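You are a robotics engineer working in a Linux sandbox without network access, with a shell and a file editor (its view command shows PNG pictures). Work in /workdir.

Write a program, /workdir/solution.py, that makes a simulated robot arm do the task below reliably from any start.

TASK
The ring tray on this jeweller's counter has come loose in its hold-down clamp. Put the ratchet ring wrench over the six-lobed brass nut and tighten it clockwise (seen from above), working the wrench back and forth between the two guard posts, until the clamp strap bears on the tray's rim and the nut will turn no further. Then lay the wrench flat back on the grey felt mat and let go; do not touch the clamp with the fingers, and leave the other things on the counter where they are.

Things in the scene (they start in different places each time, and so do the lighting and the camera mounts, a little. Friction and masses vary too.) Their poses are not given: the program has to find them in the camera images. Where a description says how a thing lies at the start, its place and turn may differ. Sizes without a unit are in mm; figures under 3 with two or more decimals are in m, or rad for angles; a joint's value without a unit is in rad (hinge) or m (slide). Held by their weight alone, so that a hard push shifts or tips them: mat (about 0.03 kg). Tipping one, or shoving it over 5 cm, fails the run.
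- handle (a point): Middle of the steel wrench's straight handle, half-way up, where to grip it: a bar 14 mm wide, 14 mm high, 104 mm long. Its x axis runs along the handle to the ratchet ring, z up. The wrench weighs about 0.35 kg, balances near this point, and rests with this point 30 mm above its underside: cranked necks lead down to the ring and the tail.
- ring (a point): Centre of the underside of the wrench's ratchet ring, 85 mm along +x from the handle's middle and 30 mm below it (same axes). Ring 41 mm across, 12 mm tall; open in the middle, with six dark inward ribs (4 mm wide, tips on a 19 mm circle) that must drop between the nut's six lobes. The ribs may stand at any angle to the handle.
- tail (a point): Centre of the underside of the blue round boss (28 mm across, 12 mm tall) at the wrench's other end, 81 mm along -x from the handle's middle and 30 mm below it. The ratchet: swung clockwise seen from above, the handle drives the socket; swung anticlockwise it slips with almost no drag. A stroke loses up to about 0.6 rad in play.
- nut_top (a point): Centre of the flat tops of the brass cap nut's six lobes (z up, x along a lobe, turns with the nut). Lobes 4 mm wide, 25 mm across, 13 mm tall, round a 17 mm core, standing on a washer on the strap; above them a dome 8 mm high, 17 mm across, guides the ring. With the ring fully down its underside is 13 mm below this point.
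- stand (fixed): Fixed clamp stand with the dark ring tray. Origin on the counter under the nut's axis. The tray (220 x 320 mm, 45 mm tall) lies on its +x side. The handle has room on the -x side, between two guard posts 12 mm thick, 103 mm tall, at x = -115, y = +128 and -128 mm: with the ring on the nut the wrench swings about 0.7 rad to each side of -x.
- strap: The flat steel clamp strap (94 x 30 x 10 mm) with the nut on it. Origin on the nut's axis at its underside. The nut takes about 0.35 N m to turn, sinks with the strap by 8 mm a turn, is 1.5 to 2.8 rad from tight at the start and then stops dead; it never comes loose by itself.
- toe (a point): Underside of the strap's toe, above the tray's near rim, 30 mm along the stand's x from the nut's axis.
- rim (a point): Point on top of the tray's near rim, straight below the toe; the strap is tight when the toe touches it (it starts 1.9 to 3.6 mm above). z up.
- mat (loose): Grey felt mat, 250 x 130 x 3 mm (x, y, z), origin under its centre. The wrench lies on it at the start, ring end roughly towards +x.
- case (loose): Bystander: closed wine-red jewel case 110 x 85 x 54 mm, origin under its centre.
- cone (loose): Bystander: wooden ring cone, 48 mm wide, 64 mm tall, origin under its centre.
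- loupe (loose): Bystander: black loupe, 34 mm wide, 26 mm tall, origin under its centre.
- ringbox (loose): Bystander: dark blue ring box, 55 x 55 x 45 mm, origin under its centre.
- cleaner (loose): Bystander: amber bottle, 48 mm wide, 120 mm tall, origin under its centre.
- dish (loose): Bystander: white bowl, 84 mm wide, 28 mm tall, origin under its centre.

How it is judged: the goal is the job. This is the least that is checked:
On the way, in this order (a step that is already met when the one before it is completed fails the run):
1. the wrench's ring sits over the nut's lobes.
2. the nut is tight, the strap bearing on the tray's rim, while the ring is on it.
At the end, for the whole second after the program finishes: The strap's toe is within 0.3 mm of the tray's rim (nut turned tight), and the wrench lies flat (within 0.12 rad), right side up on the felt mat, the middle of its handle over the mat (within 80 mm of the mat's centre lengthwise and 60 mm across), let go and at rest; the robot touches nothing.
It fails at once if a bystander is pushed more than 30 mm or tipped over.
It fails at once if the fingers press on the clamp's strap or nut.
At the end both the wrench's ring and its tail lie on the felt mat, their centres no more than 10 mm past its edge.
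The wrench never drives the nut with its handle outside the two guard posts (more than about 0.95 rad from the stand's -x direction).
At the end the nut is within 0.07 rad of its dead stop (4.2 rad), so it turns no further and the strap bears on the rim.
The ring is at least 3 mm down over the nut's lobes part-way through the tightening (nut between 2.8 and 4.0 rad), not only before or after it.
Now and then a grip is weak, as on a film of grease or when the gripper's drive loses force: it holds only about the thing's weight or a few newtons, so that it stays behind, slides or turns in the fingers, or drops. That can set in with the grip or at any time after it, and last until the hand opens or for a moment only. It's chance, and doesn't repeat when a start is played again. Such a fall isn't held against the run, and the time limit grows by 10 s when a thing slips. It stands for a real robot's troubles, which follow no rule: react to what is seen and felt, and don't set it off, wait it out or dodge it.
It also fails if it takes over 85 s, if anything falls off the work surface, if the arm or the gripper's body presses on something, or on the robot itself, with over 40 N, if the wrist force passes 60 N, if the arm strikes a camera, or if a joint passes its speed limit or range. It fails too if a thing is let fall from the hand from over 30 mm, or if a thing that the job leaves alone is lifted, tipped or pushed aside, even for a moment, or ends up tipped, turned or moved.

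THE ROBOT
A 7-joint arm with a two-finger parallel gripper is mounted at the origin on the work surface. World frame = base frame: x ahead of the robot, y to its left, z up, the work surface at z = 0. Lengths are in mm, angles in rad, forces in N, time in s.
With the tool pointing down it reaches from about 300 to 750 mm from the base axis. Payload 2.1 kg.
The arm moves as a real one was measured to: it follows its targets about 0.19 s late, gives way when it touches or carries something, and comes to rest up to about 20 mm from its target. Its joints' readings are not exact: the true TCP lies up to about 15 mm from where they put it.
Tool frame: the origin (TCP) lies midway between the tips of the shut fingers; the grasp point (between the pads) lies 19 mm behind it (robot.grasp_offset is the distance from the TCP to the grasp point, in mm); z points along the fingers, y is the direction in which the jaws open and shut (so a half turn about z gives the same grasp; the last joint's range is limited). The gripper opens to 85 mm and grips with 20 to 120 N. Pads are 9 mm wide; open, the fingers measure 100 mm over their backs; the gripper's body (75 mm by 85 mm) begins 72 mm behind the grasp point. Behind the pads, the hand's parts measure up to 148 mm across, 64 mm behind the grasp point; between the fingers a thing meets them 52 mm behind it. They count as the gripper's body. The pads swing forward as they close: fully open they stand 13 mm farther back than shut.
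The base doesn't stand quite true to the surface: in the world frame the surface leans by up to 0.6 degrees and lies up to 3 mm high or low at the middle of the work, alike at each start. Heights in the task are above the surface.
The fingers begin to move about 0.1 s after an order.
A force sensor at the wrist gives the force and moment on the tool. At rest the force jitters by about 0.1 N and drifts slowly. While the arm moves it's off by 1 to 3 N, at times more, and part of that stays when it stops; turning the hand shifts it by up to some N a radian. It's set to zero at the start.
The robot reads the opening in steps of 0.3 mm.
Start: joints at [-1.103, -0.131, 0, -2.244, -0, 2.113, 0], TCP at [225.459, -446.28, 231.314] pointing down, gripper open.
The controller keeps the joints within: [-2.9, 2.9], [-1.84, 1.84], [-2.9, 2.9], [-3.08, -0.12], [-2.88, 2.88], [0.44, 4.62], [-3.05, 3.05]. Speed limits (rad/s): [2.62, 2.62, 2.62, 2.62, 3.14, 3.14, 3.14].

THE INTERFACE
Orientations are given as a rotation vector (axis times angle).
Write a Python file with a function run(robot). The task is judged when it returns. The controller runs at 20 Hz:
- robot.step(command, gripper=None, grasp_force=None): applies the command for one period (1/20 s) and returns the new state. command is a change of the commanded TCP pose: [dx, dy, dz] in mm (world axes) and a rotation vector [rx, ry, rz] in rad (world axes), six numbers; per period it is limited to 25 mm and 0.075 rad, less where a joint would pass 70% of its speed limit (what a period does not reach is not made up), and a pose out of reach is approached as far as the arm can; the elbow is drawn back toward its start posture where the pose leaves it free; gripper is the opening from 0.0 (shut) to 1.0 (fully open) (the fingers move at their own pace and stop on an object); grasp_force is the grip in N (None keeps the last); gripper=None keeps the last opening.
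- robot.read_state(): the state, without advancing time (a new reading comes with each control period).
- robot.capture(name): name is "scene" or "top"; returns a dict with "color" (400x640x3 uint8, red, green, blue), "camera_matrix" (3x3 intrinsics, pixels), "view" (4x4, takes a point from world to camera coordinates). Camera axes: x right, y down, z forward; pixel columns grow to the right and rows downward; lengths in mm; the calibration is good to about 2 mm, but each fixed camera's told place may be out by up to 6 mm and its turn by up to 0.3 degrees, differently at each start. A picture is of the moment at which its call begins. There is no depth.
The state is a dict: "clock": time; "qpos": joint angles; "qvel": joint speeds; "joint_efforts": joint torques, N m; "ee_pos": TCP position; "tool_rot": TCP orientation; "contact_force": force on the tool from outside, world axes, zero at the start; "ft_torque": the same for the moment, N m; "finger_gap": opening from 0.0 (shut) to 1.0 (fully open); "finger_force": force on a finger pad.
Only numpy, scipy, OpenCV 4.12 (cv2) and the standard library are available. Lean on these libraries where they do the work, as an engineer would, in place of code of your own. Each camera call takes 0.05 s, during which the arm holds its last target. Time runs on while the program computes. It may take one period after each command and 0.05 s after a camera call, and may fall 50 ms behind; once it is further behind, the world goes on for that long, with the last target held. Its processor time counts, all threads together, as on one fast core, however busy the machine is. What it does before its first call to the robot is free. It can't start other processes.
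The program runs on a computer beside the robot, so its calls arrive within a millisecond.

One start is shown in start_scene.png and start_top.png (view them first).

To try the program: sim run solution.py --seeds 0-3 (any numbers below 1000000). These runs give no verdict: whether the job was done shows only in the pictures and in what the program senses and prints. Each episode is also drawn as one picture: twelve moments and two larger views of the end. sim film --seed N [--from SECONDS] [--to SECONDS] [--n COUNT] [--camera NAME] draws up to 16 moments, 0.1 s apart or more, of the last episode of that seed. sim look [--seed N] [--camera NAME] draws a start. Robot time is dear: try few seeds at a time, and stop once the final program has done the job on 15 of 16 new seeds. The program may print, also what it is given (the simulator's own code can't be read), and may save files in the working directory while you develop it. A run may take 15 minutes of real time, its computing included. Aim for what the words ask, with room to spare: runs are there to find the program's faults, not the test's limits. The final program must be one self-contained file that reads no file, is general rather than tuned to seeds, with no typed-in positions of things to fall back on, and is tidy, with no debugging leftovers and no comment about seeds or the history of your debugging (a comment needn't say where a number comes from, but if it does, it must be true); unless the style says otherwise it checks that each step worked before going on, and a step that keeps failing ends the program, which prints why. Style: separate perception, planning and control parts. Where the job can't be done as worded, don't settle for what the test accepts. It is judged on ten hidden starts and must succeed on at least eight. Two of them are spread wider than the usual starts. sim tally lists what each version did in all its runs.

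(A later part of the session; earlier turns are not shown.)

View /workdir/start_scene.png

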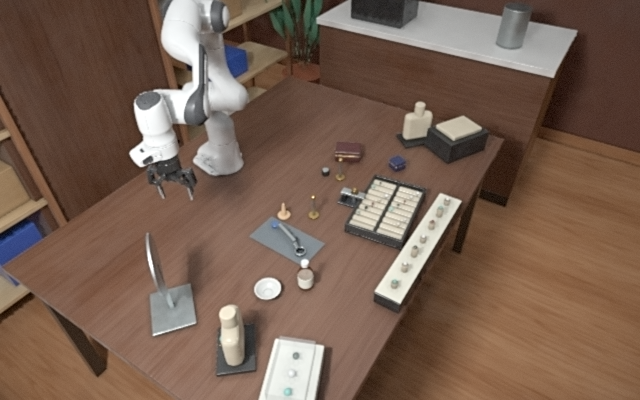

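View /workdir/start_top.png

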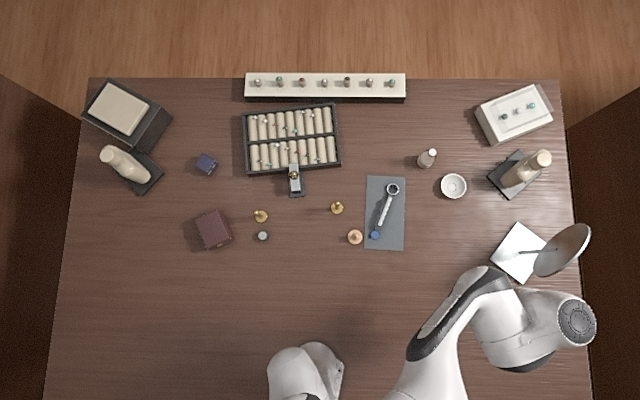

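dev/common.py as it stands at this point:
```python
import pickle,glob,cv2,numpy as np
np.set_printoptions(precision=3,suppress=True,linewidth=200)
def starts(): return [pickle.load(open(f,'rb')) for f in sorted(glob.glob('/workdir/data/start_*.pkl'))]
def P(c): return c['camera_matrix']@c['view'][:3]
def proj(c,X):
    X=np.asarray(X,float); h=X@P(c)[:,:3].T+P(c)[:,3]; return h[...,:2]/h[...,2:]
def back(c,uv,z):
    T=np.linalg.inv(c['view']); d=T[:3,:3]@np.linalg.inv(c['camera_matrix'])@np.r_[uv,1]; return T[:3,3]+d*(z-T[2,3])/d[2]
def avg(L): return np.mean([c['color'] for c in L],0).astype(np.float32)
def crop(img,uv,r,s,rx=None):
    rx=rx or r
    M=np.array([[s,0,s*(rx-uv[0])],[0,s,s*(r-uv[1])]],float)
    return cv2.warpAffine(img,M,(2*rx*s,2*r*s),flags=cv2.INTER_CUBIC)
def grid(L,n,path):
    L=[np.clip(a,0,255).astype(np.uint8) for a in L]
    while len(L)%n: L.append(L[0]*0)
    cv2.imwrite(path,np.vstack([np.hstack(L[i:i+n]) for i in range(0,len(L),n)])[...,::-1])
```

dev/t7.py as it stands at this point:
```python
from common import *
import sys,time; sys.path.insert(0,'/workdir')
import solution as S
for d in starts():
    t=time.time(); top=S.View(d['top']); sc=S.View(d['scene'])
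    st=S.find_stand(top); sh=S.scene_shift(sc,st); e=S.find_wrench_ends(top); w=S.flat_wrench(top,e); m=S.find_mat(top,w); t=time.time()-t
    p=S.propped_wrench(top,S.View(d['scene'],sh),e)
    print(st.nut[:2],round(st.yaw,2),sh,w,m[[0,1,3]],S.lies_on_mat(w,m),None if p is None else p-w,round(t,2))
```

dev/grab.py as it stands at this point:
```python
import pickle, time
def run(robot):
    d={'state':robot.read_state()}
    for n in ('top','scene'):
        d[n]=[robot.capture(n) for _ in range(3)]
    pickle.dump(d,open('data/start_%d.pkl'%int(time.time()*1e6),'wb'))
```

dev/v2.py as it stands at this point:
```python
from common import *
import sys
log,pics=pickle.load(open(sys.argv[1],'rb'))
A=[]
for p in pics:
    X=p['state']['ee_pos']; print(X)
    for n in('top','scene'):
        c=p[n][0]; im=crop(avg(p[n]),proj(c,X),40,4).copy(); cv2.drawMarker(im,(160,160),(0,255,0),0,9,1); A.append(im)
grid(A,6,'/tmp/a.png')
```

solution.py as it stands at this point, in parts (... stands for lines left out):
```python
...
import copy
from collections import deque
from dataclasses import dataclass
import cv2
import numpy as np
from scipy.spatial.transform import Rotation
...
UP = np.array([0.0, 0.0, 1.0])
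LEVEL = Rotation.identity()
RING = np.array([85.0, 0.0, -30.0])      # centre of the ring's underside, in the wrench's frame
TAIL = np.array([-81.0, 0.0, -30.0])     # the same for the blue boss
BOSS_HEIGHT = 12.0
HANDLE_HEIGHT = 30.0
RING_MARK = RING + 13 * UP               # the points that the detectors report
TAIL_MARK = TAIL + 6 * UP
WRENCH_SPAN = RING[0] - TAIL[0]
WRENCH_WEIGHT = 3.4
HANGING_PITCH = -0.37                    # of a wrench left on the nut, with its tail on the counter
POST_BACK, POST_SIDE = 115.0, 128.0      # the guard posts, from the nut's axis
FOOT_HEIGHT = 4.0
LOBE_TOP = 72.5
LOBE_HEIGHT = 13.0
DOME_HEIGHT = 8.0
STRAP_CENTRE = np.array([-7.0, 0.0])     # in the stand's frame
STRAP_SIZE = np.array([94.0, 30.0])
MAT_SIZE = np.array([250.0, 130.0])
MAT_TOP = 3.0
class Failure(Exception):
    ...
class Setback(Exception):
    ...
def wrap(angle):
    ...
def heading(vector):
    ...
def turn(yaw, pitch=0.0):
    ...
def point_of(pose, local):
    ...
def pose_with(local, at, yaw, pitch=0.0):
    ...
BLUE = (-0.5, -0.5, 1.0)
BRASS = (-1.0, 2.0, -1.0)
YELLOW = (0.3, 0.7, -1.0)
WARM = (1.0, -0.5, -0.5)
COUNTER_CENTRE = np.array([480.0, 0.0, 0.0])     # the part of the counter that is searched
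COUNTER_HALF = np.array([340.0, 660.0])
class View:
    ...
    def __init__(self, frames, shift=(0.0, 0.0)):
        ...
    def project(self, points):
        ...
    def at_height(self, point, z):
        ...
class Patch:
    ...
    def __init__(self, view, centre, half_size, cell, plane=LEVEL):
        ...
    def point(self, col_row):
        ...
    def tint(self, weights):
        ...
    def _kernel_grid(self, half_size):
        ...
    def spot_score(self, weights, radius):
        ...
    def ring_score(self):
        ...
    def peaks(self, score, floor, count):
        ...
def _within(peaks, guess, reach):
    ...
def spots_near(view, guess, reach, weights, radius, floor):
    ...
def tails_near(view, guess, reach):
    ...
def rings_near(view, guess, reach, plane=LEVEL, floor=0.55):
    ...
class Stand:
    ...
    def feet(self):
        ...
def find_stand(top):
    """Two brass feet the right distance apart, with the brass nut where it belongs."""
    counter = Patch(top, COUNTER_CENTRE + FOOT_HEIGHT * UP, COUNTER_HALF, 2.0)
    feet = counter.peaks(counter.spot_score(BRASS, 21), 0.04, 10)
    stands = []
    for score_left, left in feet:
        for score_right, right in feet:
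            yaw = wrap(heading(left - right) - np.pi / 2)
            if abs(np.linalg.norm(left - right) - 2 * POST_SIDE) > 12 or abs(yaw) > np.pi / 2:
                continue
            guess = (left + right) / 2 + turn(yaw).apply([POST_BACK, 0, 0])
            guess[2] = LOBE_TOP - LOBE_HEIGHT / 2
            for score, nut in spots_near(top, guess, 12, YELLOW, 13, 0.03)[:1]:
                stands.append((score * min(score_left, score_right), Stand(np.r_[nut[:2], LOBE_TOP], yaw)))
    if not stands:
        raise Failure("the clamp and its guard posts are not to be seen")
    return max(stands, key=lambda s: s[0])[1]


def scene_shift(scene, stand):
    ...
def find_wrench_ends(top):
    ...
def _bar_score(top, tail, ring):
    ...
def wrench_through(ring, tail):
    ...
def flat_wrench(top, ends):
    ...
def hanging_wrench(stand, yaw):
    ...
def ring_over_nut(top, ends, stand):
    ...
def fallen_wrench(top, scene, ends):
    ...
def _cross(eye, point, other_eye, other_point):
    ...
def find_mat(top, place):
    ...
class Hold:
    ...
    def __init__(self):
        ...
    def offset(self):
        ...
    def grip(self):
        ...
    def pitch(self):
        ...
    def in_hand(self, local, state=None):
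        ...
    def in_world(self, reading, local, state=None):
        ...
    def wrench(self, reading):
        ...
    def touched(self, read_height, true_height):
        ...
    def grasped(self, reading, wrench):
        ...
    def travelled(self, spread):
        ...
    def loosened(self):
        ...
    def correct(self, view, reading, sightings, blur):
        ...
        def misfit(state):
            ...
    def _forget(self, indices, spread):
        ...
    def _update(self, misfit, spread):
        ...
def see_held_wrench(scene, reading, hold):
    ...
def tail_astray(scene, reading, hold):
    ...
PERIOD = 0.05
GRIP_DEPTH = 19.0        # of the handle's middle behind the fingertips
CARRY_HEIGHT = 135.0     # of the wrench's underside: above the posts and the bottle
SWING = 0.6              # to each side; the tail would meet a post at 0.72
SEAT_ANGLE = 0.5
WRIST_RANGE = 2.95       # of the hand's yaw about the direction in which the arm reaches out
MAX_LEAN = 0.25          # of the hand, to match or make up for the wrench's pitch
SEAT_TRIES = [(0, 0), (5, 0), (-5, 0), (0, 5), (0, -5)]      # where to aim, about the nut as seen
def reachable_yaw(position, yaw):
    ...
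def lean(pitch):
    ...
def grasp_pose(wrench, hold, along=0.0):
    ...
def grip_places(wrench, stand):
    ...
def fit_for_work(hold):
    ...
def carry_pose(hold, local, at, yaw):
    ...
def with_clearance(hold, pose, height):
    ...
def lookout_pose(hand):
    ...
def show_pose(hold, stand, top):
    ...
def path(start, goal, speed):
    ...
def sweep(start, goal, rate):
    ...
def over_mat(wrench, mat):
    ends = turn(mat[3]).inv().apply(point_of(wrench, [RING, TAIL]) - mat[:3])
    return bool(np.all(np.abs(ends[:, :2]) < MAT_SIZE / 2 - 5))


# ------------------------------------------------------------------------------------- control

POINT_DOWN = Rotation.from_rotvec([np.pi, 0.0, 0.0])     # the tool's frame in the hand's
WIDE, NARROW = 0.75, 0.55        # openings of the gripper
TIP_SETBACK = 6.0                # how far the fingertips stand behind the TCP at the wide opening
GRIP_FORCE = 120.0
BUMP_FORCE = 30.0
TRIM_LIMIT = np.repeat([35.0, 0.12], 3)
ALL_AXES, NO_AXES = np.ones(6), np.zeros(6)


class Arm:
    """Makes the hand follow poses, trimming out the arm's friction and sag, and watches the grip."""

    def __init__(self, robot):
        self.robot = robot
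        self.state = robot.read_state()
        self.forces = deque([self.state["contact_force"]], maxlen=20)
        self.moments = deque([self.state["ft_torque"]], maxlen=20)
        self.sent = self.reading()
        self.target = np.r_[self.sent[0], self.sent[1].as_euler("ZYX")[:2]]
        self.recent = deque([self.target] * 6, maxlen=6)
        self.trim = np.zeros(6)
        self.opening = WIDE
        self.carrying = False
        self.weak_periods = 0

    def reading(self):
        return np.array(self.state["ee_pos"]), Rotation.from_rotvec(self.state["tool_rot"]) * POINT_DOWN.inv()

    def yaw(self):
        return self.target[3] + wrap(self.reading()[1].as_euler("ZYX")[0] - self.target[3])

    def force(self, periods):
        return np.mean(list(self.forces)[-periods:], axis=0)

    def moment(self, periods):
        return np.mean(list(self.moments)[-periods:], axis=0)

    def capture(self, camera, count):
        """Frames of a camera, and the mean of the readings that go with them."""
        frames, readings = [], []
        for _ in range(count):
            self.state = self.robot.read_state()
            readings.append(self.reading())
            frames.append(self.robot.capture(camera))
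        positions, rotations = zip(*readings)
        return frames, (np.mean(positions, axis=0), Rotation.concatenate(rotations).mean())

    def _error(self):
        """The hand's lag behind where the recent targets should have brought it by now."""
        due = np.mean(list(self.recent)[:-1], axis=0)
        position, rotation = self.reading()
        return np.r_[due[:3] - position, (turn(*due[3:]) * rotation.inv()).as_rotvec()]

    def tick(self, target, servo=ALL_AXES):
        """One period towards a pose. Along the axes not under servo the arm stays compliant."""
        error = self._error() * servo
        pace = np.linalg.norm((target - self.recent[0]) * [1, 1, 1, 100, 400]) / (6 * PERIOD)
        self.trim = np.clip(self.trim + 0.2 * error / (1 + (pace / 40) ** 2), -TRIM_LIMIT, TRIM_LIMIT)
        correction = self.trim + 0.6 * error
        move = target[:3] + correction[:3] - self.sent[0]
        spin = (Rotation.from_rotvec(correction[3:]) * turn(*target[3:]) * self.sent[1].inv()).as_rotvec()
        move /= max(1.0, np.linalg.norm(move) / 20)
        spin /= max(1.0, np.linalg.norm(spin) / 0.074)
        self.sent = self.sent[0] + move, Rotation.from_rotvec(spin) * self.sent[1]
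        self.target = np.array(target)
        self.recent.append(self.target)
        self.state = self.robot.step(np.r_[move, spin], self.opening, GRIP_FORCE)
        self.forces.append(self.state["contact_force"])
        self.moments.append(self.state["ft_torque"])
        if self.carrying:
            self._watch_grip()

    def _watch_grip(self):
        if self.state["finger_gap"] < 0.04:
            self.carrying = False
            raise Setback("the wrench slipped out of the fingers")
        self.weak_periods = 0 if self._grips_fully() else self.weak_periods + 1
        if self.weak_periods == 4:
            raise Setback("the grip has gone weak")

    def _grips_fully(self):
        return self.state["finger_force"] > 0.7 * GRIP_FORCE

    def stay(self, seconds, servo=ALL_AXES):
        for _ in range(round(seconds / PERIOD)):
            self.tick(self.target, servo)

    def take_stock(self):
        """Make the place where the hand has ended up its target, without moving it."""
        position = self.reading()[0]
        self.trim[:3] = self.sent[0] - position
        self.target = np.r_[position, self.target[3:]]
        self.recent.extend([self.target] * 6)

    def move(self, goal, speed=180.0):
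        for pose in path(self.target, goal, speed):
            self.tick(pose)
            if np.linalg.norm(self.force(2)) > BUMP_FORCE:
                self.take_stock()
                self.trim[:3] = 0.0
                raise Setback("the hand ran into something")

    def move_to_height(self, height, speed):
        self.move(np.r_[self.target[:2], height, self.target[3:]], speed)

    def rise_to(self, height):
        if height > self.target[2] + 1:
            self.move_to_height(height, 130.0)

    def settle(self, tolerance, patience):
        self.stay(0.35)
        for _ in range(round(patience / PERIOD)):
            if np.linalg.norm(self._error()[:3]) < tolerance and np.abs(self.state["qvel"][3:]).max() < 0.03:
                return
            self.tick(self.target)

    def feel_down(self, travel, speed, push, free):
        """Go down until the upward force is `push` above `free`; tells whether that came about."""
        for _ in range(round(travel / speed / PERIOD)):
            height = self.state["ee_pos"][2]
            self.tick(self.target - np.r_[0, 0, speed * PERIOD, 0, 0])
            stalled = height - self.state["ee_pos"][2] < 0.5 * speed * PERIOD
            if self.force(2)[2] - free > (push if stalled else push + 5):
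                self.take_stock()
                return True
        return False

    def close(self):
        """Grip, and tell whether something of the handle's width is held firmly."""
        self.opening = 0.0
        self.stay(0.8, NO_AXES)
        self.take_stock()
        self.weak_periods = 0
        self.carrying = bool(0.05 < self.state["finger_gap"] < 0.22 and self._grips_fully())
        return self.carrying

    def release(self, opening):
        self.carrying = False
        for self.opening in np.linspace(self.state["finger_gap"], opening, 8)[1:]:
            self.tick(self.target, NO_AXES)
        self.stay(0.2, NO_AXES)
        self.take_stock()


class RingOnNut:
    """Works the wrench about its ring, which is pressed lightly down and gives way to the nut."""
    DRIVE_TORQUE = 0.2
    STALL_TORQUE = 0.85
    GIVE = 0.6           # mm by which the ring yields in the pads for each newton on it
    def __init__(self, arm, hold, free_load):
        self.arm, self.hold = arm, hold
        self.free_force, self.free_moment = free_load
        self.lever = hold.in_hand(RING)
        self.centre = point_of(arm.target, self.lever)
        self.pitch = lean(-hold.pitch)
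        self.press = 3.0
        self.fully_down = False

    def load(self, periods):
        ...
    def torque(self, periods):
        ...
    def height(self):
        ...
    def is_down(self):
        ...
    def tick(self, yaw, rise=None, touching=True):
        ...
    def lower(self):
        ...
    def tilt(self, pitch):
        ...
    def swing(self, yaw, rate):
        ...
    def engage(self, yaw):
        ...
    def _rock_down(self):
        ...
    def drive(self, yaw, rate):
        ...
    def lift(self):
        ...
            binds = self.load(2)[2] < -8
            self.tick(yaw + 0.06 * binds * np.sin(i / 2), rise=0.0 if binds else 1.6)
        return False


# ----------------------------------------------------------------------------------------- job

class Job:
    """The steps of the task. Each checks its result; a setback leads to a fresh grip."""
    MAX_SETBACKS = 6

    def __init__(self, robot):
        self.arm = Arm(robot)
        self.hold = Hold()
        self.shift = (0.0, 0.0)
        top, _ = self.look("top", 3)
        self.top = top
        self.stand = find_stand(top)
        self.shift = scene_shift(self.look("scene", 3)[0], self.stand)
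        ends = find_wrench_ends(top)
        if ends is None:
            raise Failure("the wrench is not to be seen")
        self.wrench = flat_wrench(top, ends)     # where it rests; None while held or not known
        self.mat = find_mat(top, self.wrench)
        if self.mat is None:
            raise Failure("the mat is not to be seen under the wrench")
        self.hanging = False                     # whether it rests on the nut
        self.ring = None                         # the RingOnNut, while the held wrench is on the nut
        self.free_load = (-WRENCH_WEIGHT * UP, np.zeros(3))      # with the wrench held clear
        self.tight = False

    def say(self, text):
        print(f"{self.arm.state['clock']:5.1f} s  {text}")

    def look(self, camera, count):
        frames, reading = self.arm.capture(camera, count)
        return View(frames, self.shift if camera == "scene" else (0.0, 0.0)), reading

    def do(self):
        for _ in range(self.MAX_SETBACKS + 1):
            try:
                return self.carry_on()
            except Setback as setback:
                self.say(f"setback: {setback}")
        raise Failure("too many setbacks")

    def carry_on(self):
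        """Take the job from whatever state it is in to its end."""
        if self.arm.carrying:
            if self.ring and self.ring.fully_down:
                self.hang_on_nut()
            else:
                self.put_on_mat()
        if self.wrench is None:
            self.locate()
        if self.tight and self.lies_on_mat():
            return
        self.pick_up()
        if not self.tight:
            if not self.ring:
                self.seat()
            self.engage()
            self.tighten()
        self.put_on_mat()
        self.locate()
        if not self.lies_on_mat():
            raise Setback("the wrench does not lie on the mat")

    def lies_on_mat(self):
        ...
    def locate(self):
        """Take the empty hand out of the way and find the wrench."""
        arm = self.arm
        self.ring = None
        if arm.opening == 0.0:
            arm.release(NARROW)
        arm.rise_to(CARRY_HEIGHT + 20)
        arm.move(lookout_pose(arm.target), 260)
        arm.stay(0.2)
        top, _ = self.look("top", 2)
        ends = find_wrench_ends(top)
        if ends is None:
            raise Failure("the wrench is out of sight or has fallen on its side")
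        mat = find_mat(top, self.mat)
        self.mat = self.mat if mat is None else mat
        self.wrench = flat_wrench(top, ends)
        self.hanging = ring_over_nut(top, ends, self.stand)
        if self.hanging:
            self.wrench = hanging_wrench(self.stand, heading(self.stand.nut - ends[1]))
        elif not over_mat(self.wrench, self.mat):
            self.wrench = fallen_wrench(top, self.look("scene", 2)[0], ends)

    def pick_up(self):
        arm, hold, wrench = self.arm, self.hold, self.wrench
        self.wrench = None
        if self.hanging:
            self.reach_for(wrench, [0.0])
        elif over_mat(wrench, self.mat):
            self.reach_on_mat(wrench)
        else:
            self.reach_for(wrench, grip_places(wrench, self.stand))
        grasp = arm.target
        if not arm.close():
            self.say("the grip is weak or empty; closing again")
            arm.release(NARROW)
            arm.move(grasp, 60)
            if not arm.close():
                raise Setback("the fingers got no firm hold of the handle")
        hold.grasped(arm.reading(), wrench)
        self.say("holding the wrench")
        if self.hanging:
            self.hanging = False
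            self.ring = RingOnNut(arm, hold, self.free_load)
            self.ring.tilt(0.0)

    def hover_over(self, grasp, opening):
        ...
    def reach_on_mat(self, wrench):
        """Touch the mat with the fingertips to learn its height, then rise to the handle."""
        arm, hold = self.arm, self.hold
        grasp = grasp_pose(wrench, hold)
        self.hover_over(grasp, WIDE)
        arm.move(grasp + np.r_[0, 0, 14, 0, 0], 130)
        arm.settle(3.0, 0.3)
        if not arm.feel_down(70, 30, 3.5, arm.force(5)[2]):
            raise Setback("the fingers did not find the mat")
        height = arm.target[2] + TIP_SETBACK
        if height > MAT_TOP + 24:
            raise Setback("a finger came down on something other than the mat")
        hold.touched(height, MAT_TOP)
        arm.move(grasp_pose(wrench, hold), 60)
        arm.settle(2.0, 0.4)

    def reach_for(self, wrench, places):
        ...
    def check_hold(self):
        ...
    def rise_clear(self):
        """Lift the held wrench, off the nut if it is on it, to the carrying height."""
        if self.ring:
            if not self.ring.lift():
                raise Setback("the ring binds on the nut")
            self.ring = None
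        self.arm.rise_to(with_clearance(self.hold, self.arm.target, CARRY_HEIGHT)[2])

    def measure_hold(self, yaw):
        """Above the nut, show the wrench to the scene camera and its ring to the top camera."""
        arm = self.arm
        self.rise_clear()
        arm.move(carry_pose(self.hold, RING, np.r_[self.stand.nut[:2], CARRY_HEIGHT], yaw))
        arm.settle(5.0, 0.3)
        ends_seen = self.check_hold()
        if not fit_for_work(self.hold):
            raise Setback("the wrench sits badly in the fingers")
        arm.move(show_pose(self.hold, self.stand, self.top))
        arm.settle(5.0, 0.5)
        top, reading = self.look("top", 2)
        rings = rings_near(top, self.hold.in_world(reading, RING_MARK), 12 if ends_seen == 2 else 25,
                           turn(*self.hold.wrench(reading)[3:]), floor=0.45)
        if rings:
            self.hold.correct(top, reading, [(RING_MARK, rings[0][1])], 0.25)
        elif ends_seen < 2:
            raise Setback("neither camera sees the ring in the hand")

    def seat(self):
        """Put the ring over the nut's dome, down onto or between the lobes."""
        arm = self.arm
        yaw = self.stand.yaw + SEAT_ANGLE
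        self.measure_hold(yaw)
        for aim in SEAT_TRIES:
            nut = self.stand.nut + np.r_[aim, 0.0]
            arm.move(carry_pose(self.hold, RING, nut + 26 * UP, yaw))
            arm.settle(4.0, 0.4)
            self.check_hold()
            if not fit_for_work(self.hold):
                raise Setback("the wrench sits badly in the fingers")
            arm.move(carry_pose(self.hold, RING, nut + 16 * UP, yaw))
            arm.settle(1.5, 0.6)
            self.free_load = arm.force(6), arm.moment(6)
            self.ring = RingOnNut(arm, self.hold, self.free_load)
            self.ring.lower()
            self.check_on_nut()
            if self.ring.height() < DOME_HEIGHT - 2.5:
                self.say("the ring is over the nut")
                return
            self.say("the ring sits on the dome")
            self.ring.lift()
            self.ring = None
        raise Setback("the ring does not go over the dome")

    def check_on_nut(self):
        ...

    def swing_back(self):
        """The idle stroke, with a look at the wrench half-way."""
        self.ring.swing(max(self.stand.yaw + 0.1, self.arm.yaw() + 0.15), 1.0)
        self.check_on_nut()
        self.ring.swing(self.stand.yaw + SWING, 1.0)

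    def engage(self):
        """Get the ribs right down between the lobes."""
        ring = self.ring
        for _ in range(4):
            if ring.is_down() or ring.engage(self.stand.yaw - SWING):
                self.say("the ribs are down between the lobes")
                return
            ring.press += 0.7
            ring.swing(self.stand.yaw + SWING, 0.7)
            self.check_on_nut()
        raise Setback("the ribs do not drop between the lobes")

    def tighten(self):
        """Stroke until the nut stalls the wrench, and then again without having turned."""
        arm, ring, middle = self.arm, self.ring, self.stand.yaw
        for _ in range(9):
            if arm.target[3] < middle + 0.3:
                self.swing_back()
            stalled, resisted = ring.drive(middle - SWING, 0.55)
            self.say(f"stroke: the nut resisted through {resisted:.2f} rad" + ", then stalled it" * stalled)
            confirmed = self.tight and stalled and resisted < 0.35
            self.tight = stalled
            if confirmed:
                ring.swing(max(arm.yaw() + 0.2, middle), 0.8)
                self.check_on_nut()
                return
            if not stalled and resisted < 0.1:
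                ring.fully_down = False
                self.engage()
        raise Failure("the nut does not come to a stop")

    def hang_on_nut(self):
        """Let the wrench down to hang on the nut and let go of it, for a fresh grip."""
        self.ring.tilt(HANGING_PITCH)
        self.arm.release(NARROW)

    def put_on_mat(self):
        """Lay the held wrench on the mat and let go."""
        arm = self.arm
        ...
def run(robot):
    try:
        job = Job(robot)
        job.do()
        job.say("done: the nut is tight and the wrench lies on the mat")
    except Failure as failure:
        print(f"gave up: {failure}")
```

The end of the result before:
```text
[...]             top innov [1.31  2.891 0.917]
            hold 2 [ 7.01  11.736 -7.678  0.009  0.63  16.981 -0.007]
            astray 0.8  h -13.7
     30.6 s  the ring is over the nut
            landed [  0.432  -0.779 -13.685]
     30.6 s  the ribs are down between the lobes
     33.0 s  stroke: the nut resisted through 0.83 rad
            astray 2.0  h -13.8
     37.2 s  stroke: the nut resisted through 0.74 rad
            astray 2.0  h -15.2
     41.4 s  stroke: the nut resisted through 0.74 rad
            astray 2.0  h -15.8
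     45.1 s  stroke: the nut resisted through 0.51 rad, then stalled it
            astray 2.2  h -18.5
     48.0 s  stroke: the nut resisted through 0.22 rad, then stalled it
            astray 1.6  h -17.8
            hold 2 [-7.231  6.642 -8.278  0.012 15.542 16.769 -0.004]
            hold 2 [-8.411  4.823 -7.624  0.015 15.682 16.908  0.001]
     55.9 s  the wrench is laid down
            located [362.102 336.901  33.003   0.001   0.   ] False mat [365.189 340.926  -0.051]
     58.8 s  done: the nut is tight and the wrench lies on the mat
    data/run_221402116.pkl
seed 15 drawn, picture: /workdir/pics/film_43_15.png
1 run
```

```bash
cd /workdir; python3 - <<'E'
s=open('solution.py').read()
def rep(a,b,new):
    global s
    i=s.index(a); j=s.index(b,i) if b else len(s); s=s[:i]+new+s[j:]
def sub(a,b):
    global s
    assert s.count(a)==1,(a,s.count(a)); s=s.replace(a,b)
rep('class Job:','    def say','''TIME_LIMIT = 85.0
MAX_SETBACKS = 6


class Job:
    """The steps of the task. Each checks its result; a setback leads to a fresh grip."""

    def __init__(self, robot):
        self.arm = Arm(robot)
        self.top = self.stand = self.mat = None
        self.shift = (0.0, 0.0)          # of the scene camera's pictures
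        self.wrench = None               # its pose at rest; None while it is held or not yet found
        self.rests_on = "mat"            # or "nut" or "counter"
        self.calibration = Hold()        # the last hold that proved true, from which each grip starts
        self.hold = None
        self.free_load = (-WRENCH_WEIGHT * UP, np.zeros(3))      # force and moment, wrench held clear
        self.ring = None                 # a RingOnNut while the held wrench is on the nut
        self.stalled = self.tight = False

''')
sub('''    def do(self):
        for _ in range(self.MAX_SETBACKS + 1):''','''    def do(self):
        self.survey()
        for _ in range(MAX_SETBACKS + 1):''')
sub("if self.tight and self.lies_on_mat():","if self.tight and self.rests_on == \"mat\":")
rep('''        self.locate()
        if not self.lies_on_mat():''','    def pick_up','''        if self.arm.state["clock"] > TIME_LIMIT - 6:
            self.say("no time is left for a last look at the wrench")
            self.arm.rise_to(CARRY_HEIGHT / 2)
            return
        self.locate()
        if self.rests_on != "mat":
            raise Setback("the wrench does not lie on the mat")

    def survey(self):
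        """Find the stand, the wrench and the mat; if the arm may hide them, move it and look again."""
        for _ in range(2):
            self.top, _ = self.look("top", 3)
            self.stand = self.stand or find_stand(self.top)
            ends = find_wrench_ends(self.top)
            if ends is not None:
                self.wrench = flat_wrench(self.top, ends)
                self.mat = find_mat(self.top, self.wrench)
            if self.stand is not None and self.mat is not None:
                self.shift = scene_shift(self.look("scene", 3)[0], self.stand)
                return
            self.step_aside()
        raise Failure("the clamp, or the wrench on its mat, is not to be seen")

    def step_aside(self):
        self.arm.rise_to(CARRY_HEIGHT + 20)
        self.arm.move(lookout_pose(self.arm.target), 260)
        self.arm.stay(0.2)

    def locate(self):
        """Take the empty hand out of the way and find the wrench."""
        self.ring = None
        if self.arm.opening == 0.0:
            self.arm.release(NARROW)
        for _ in range(2):
            self.step_aside()
            top, _ = self.look("top", 2)
            ends = find_wrench_ends(top)
            if ends is not None:
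                break
        else:
            raise Failure("the wrench is out of sight or has fallen on its side")
        mat = find_mat(top, self.mat)
        self.mat = self.mat if mat is None else mat
        if ring_over_nut(top, ends, self.stand):
            self.rests_on, self.wrench = "nut", hanging_wrench(self.stand, heading(ends[0] - ends[1]))
        elif over_mat(flat_wrench(top, ends), self.mat):
            self.rests_on, self.wrench = "mat", flat_wrench(top, ends)
        else:
            self.rests_on, self.wrench = "counter", fallen_wrench(top, self.look("scene", 2)[0], ends)

''')
sub('''        arm, hold, wrench = self.arm, self.hold, self.wrench
        self.wrench = None
        if self.hanging:
            self.reach_for(wrench, [0.0])
        elif over_mat(wrench, self.mat):
            self.reach_on_mat(wrench)
        else:
''','''        arm, wrench = self.arm, self.wrench
        self.wrench, self.hold = None, copy.deepcopy(self.calibration)
        if self.rests_on == "mat":
            self.reach_on_mat(wrench)
        else:
''')
sub('''        hold.grasped(arm.reading(), wrench)
        self.say("holding the wrench")
        if self.hanging:
            self.hanging = False
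            self.ring = RingOnNut(arm, hold, self.free_load)''','''        self.hold.grasped(arm.reading(), wrench)
        self.say("holding the wrench")
        if self.rests_on == "nut":
            self.ring = RingOnNut(arm, self.hold, self.free_load)''')
sub('''        hold.touched(height, MAT_TOP)
''','''        hold.touched(height, MAT_TOP)
        self.calibration.touched(height, MAT_TOP)
''')
sub('''np.r_[self.stand.nut[:2], CARRY_HEIGHT], yaw))''','''np.r_[self.stand.nut[:2], CARRY_HEIGHT], self.stand.yaw))''')
sub("def measure_hold(self, yaw):","def measure_hold(self):")
sub("self.measure_hold(yaw)","self.measure_hold()")
sub('''                self.say("the ring is over the nut")
''','''                self.calibration = copy.deepcopy(self.hold)
                self.say("the ring is over the nut")
''')
rep('    def engage(self):','    def hang_on_nut','''    def engage(self):
        """Get the ribs right down between the lobes, pressing harder after each vain pass."""
        ring = self.ring
        for extra in (0.0, 1.0, 2.0, 2.0):
            ring.press = ring.PRESS + extra
            if ring.is_down() or ring.engage(self.stand.yaw - SWING):
                ring.press = ring.PRESS
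                self.check_on_nut()
                self.say("the ribs are down between the lobes")
                return
            ring.swing(self.stand.yaw + SWING, 0.7)
            self.check_on_nut()
        raise Setback("the ribs do not drop between the lobes")

    def tighten(self):
        """Stroke until the nut stalls the wrench, and then does so again without having turned."""
        arm, ring, middle = self.arm, self.ring, self.stand.yaw
        for _ in range(9):
            if arm.target[3] < middle + 0.3:
                self.swing_back()
            stalled, resisted = ring.drive(middle - SWING, 0.55)
            self.say(f"stroke: the nut resisted through {resisted:.2f} rad" + ", then stalled it" * stalled)
            self.tight = self.stalled and stalled and resisted < 0.35
            self.stalled = stalled
            if self.tight:
                ring.swing(max(arm.yaw() + 0.2, middle), 0.8)
                self.check_on_nut()
                return
            if not stalled and resisted < 0.1:
                ring.fully_down = False
                self.engage()
        raise Failure("the nut does not come to a stop")

''')
sub("        self.press = 3.0\n","        self.press = self.PRESS\n")
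sub("    DRIVE_TORQUE = 0.2\n","    PRESS = 3.0\n    DRIVE_TORQUE = 0.2\n")
sub('''    if not stands:
        raise Failure("the clamp and its guard posts are not to be seen")
    return max(stands, key=lambda s: s[0])[1]''','''    return max(stands, key=lambda s: s[0], default=(0, None))[1]''')
sub('"""Two brass feet the right distance apart, with the brass nut where it belongs."""','"""Two brass feet the right distance apart, with the brass nut where it belongs; or None."""')
sub('''    try:
        job = Job(robot)
        job.do()''','''    job = Job(robot)
    try:
        job.do()''')
sub('print(f"gave up: {failure}")','job.say(f"gave up: {failure}")')
open('solution.py','w').write(s)
E
sed -i 's/self.hanging/self.rests_on/' dev/wrap.py
cat > dev/grab.py <<'E'
import pickle, time
def run(robot):
    d={'state':robot.read_state()}
    for n in ('top','scene'):
        d[n]=[robot.capture(n) for _ in range(3)]
    pickle.dump(d,open('data/start_%d.pkl'%int(time.time()*1e6),'wb'))
E
sim run dev/grab.py --seeds 100-147 | tail -1
cat > dev/t7.py <<'E'
from common import *
import sys,time; sys.path.insert(0,'/workdir')
import solution as S
A=[]
for i,d in enumerate(starts()[16:]):
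    top=S.View(d['top']); sc=S.View(d['scene'])
    st=S.find_stand(top); sh=S.scene_shift(sc,st); e=S.find_wrench_ends(top); w=S.flat_wrench(top,e); m=S.find_mat(top,w)
    seen=[(round(s,2),sc.project(p)-sc.project(f)) for f in st.feet() for s,p in S.spots_near(sc,f,35,S.BRASS,21,0.02)[:1]]
    p=S.fallen_wrench(top,S.View(d['scene'],sh),e)
    print(i,st.nut[:2].round(),round(st.yaw,2),[a for a,b in seen],(seen[0][1]-seen[-1][1]).round(1),w[[0,1,3]].round(2),round(np.linalg.norm(e[0]-e[1])),m[[0,1,3]].round(2),S.over_mat(w,m),(p-w)[[2,4]].round(2))
    im=top.image.copy()
    for X in (st.nut,*st.feet(),*e,*[S.point_of(m,[a*125,b*65,0]) for a in(-1,1) for b in(-1,1)]): cv2.circle(im,tuple(np.int32(np.round(top.project(X)))),2,(0,255,0),-1)
    A.append(im[110:290,150:490])
grid(A,6,'/tmp/a.png')
E
cd dev; python3 t7.py
```

View /tmp/a.png

```text
48 run
0 [637. -11.] 0.04 [0.11, 0.13] [-0.1 -0.1] [ 471.99 -402.76   -0.13] 165 [ 489.99 -417.76   -0.05] True [-2.99  0.  ]
1 [509. -94.] 0.15 [0.1, 0.12] [ 0.8 -0.8] [492.8  424.9   -0.12] 165 [474.8  430.9    0.03] True [-2.99  0.  ]
2 [628.  -2.] -0.18 [0.11, 0.14] [-0.7  0.5] [494.73 333.21   0.47] 166 [491.73 330.21   0.11] True [-2.99  0.  ]
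3 [577.  90.] -0.08 [0.09, 0.11] [ 0.1 -0.2] [ 426.59 -364.23    0.3 ] 167 [ 426.59 -379.23    0.03] True [-2.99  0.  ]
4 [624.  18.] -0.15 [0.11, 0.12] [-0.3 -0.1] [435.73 308.45  -0.09] 166 [438.73 284.45  -0.01] True [-2.99  0.  ]
5 [542. -11.] -0.0 [0.1, 0.12] [ 0.1 -0.4] [ 495.78 -392.85   -3.09] 163 [ 495.78 -386.85   -0.01] True [-2.99  0.  ]
6 [639. -42.] -0.02 [0.1, 0.12] [-0.6 -0.2] [505.02 357.04   0.07] 165 [520.02 363.04  -0.09] True [-2.99  0.  ]
7 [619.  -9.] 0.09 [0.12, 0.14] [-0.3 -0.1] [ 472.12 -379.25   -0.  ] 166 [ 490.12 -382.25    0.15] True [-2.99  0.  ]
8 [635. -40.] 0.12 [0.11, 0.13] [ 0.4 -0.1] [492.41 204.42  -0.06] 167 [483.41 213.42   0.03] True [-2.99  0.  ]
9 [624. -31.] 0.02 [0.07, 0.08] [-0.4  0.3] [ 436.89 -362.82    0.06] 165 [ 424.89 -350.82   -0.01] True [-2.99  0.  ]
10 [624.   1.] 0.0 [0.11, 0.13] [ 0.  -0.4] [446.66 407.93   0.04] 168 [458.66 431.93   0.07] True [-2.99  0.  ]
11 [639.  -0.] -0.1 [0.09, 0.1] [-0.6 -0.2] [ 500.65 -354.84    0.15] 165 [ 491.65 -378.84    0.11] True [-2.99  0.  ]
12 [558.  52.] -0.19 [0.08, 0.1] [0.4 0.3] [513.3  342.16  -0.28] 168 [501.3  330.16  -0.05] True [-2.99  0.  ]
13 [544. -32.] 0.04 [0.09, 0.12] [-0.1 -0.2] [ 447.12 -285.85    0.12] 166 [ 462.12 -279.85   -0.09] True [-2.99  0.  ]
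14 [529. -74.] 0.07 [0.1, 0.12] [-0.2 -0.2] [464.11 269.9    3.1 ] 163 [464.11 245.9   -0.09] True [-2.99  0.  ]
15 [621.   8.] 0.13 [0.09, 0.11] [ 0.  -0.3] [ 532.24 -277.15    2.85] 164 [ 514.24 -271.15   -0.05] True [-2.99  0.  ]
16 [514.  64.] -0.18 [0.09, 0.13] [-0.1  0. ] [ 549.09 -267.72   -0.3 ] 166 [ 540.09 -276.72    0.03] True [-2.99  0.  ]
17 [520.  -0.] 0.19 [0.07, 0.09] [ 0.  -0.3] [ 462.29 -300.39    0.19] 167 [ 468.29 -288.39   -0.09] True [-2.99  0.  ]
18 [638. -38.] -0.11 [0.14, 0.14] [ 0.2 -0.8] [427.26 322.88   0.21] 166 [424.26 313.88  -0.09] True [-2.99  0.  ]
19 [638.  25.] -0.14 [0.11, 0.12] [ 0.3 -0.2] [374.57 316.17  -0.41] 166 [365.57 313.17  -0.13] True [4.91 0.09]
20 [632. -41.] 0.06 [0.09, 0.11] [ 0. -0.] [490.64 326.5   -0.02] 168 [502.64 323.5   -0.05] True [-2.99  0.  ]
21 [580.  28.] 0.02 [0.09, 0.11] [-0.5 -0.3] [ 531.79 -238.74    0.03] 168 [ 534.79 -265.74   -0.01] True [-2.99  0.  ]
22 [623. -30.] -0.12 [0.11, 0.13] [-0.3 -0.2] [387.83 308.89  -0.3 ] 166 [399.83 296.89  -0.13] True [-2.99  0.  ]
23 [623. -32.] -0.12 [0.09, 0.11] [0.5 0. ] [ 546.33 -363.71    0.24] 165 [ 558.33 -369.71   -0.05] True [-2.99  0.  ]
24 [619. -40.] 0.18 [0.09, 0.1] [0.1 0. ] [469.39 319.68  -3.09] 161 [466.39 334.68  -0.01] True [-2.99  0.  ]
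25 [623. -24.] -0.15 [0.1, 0.11] [-0.3 -0.1] [497.77 384.71   0.45] 168 [476.77 399.71   0.11] True [-2.99  0.  ]
26 [558.  50.] -0.03 [0.08, 0.1] [ 0.  -0.2] [ 399.62 -349.78    0.25] 167 [ 402.62 -337.78   -0.05] True [-2.99  0.  ]
27 [578. -43.] 0.2 [0.11, 0.13] [0.3 0.2] [521.28 254.28  -0.13] 169 [521.28 263.28   0.11] True [-2.99  0.  ]
28 [517. -16.] -0.04 [0.08, 0.1] [0.1 0.3] [531.77 352.56  -0.05] 168 [540.77 355.56   0.11] True [-2.99  0.  ]
29 [631. -19.] -0.08 [0.11, 0.12] [ 0.1 -0.3] [ 422.17 -347.48   -0.15] 165 [ 419.17 -356.48    0.03] True [-2.99  0.  ]
30 [612.  -5.] -0.14 [0.09, 0.1] [0.1 0.2] [453.09 361.38  -0.25] 164 [462.09 370.38  -0.13] True [-2.99  0.  ]
31 [615.   6.] -0.14 [0.09, 0.11] [-0.7 -0.2] [440.17 273.3    0.33] 167 [455.17 270.3    0.03] True [-2.99  0.  ]
32 [569.  50.] 0.02 [0.1, 0.12] [-0.2 -0. ] [517.97 308.83   0.25] 169 [514.97 323.83  -0.05] True [-2.99  0.  ]
33 [645.   2.] 0.03 [0.13, 0.13] [-0.5 -0.8] [ 421.24 -367.79    0.32] 165 [ 415.24 -358.79    0.11] True [-2.99  0.  ]
34 [611. -13.] 0.14 [0.12, 0.14] [-0.1 -0.2] [545.04 321.46  -0.01] 168 [545.04 309.46  -0.17] True [-2.99  0.  ]
35 [606.  29.] 0.16 [0.09, 0.12] [0.2 0.3] [503.38 351.75   0.03] 166 [500.38 339.75   0.07] True [-2.99  0.  ]
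36 [624.  19.] -0.09 [0.09, 0.1] [-0.1 -0.2] [493.9  287.17   0.17] 167 [502.9  302.17   0.03] True [-2.99  0.  ]
37 [627. -16.] 0.05 [0.1, 0.12] [ 0.5 -0.3] [468.9  380.25   0.12] 168 [462.9  398.25  -0.05] True [-2.99  0.  ]
38 [563.  77.] 0.04 [0.09, 0.11] [-0.  -0.3] [ 476.12 -439.57   -0.23] 168 [ 494.12 -442.57   -0.01] True [-2.99  0.  ]
39 [621.  -7.] -0.14 [0.1, 0.12] [-0.3 -0.2] [440.1  269.63   0.28] 168 [443.1  275.63  -0.01] True [-2.99  0.  ]
40 [618.  11.] -0.11 [0.08, 0.1] [-0.1 -0.2] [425.21 329.36   2.75] 166 [422.21 332.36  -0.09] True [-2.99  0.  ]
41 [ 508. -100.] 0.18 [0.12, 0.13] [0.  0.1] [427.07 316.3    3.04] 166 [415.07 331.3   -0.09] True [-2.99  0.  ]
42 [608. -43.] 0.15 [0.12, 0.15] [-0.9 -0.2] [ 498.85 -324.38   -0.34] 165 [ 507.85 -333.38   -0.05] True [-2.99  0.  ]
43 [554.  39.] 0.07 [0.09, 0.1] [-0.3 -0.1] [363.13 315.7   -0.25] 167 [363.13 327.7    0.03] True [-2.99  0.  ]
44 [620. -37.] -0.16 [0.11, 0.12] [-0.3 -0.4] [ 436.55 -337.44    0.34] 166 [ 454.55 -343.44    0.11] True [-2.99  0.  ]
45 [511.  73.] 0.1 [0.09, 0.12] [ 0.2 -0.3] [ 502.   -186.62    0.03] 167 [ 523.   -213.62    0.03] True [-2.99  0.  ]
46 [613.  12.] 0.2 [0.08, 0.1] [ 0.2 -0.2] [ 435.73 -336.29    0.35] 167 [ 444.73 -351.29    0.03] True [-2.99  0.  ]
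47 [627.  19.] -0.12 [0.08, 0.1] [-0.1 -0.3] [434.7  294.61  -2.95] 161 [422.7  285.61   0.11] True [-2.99  0.  ]
```

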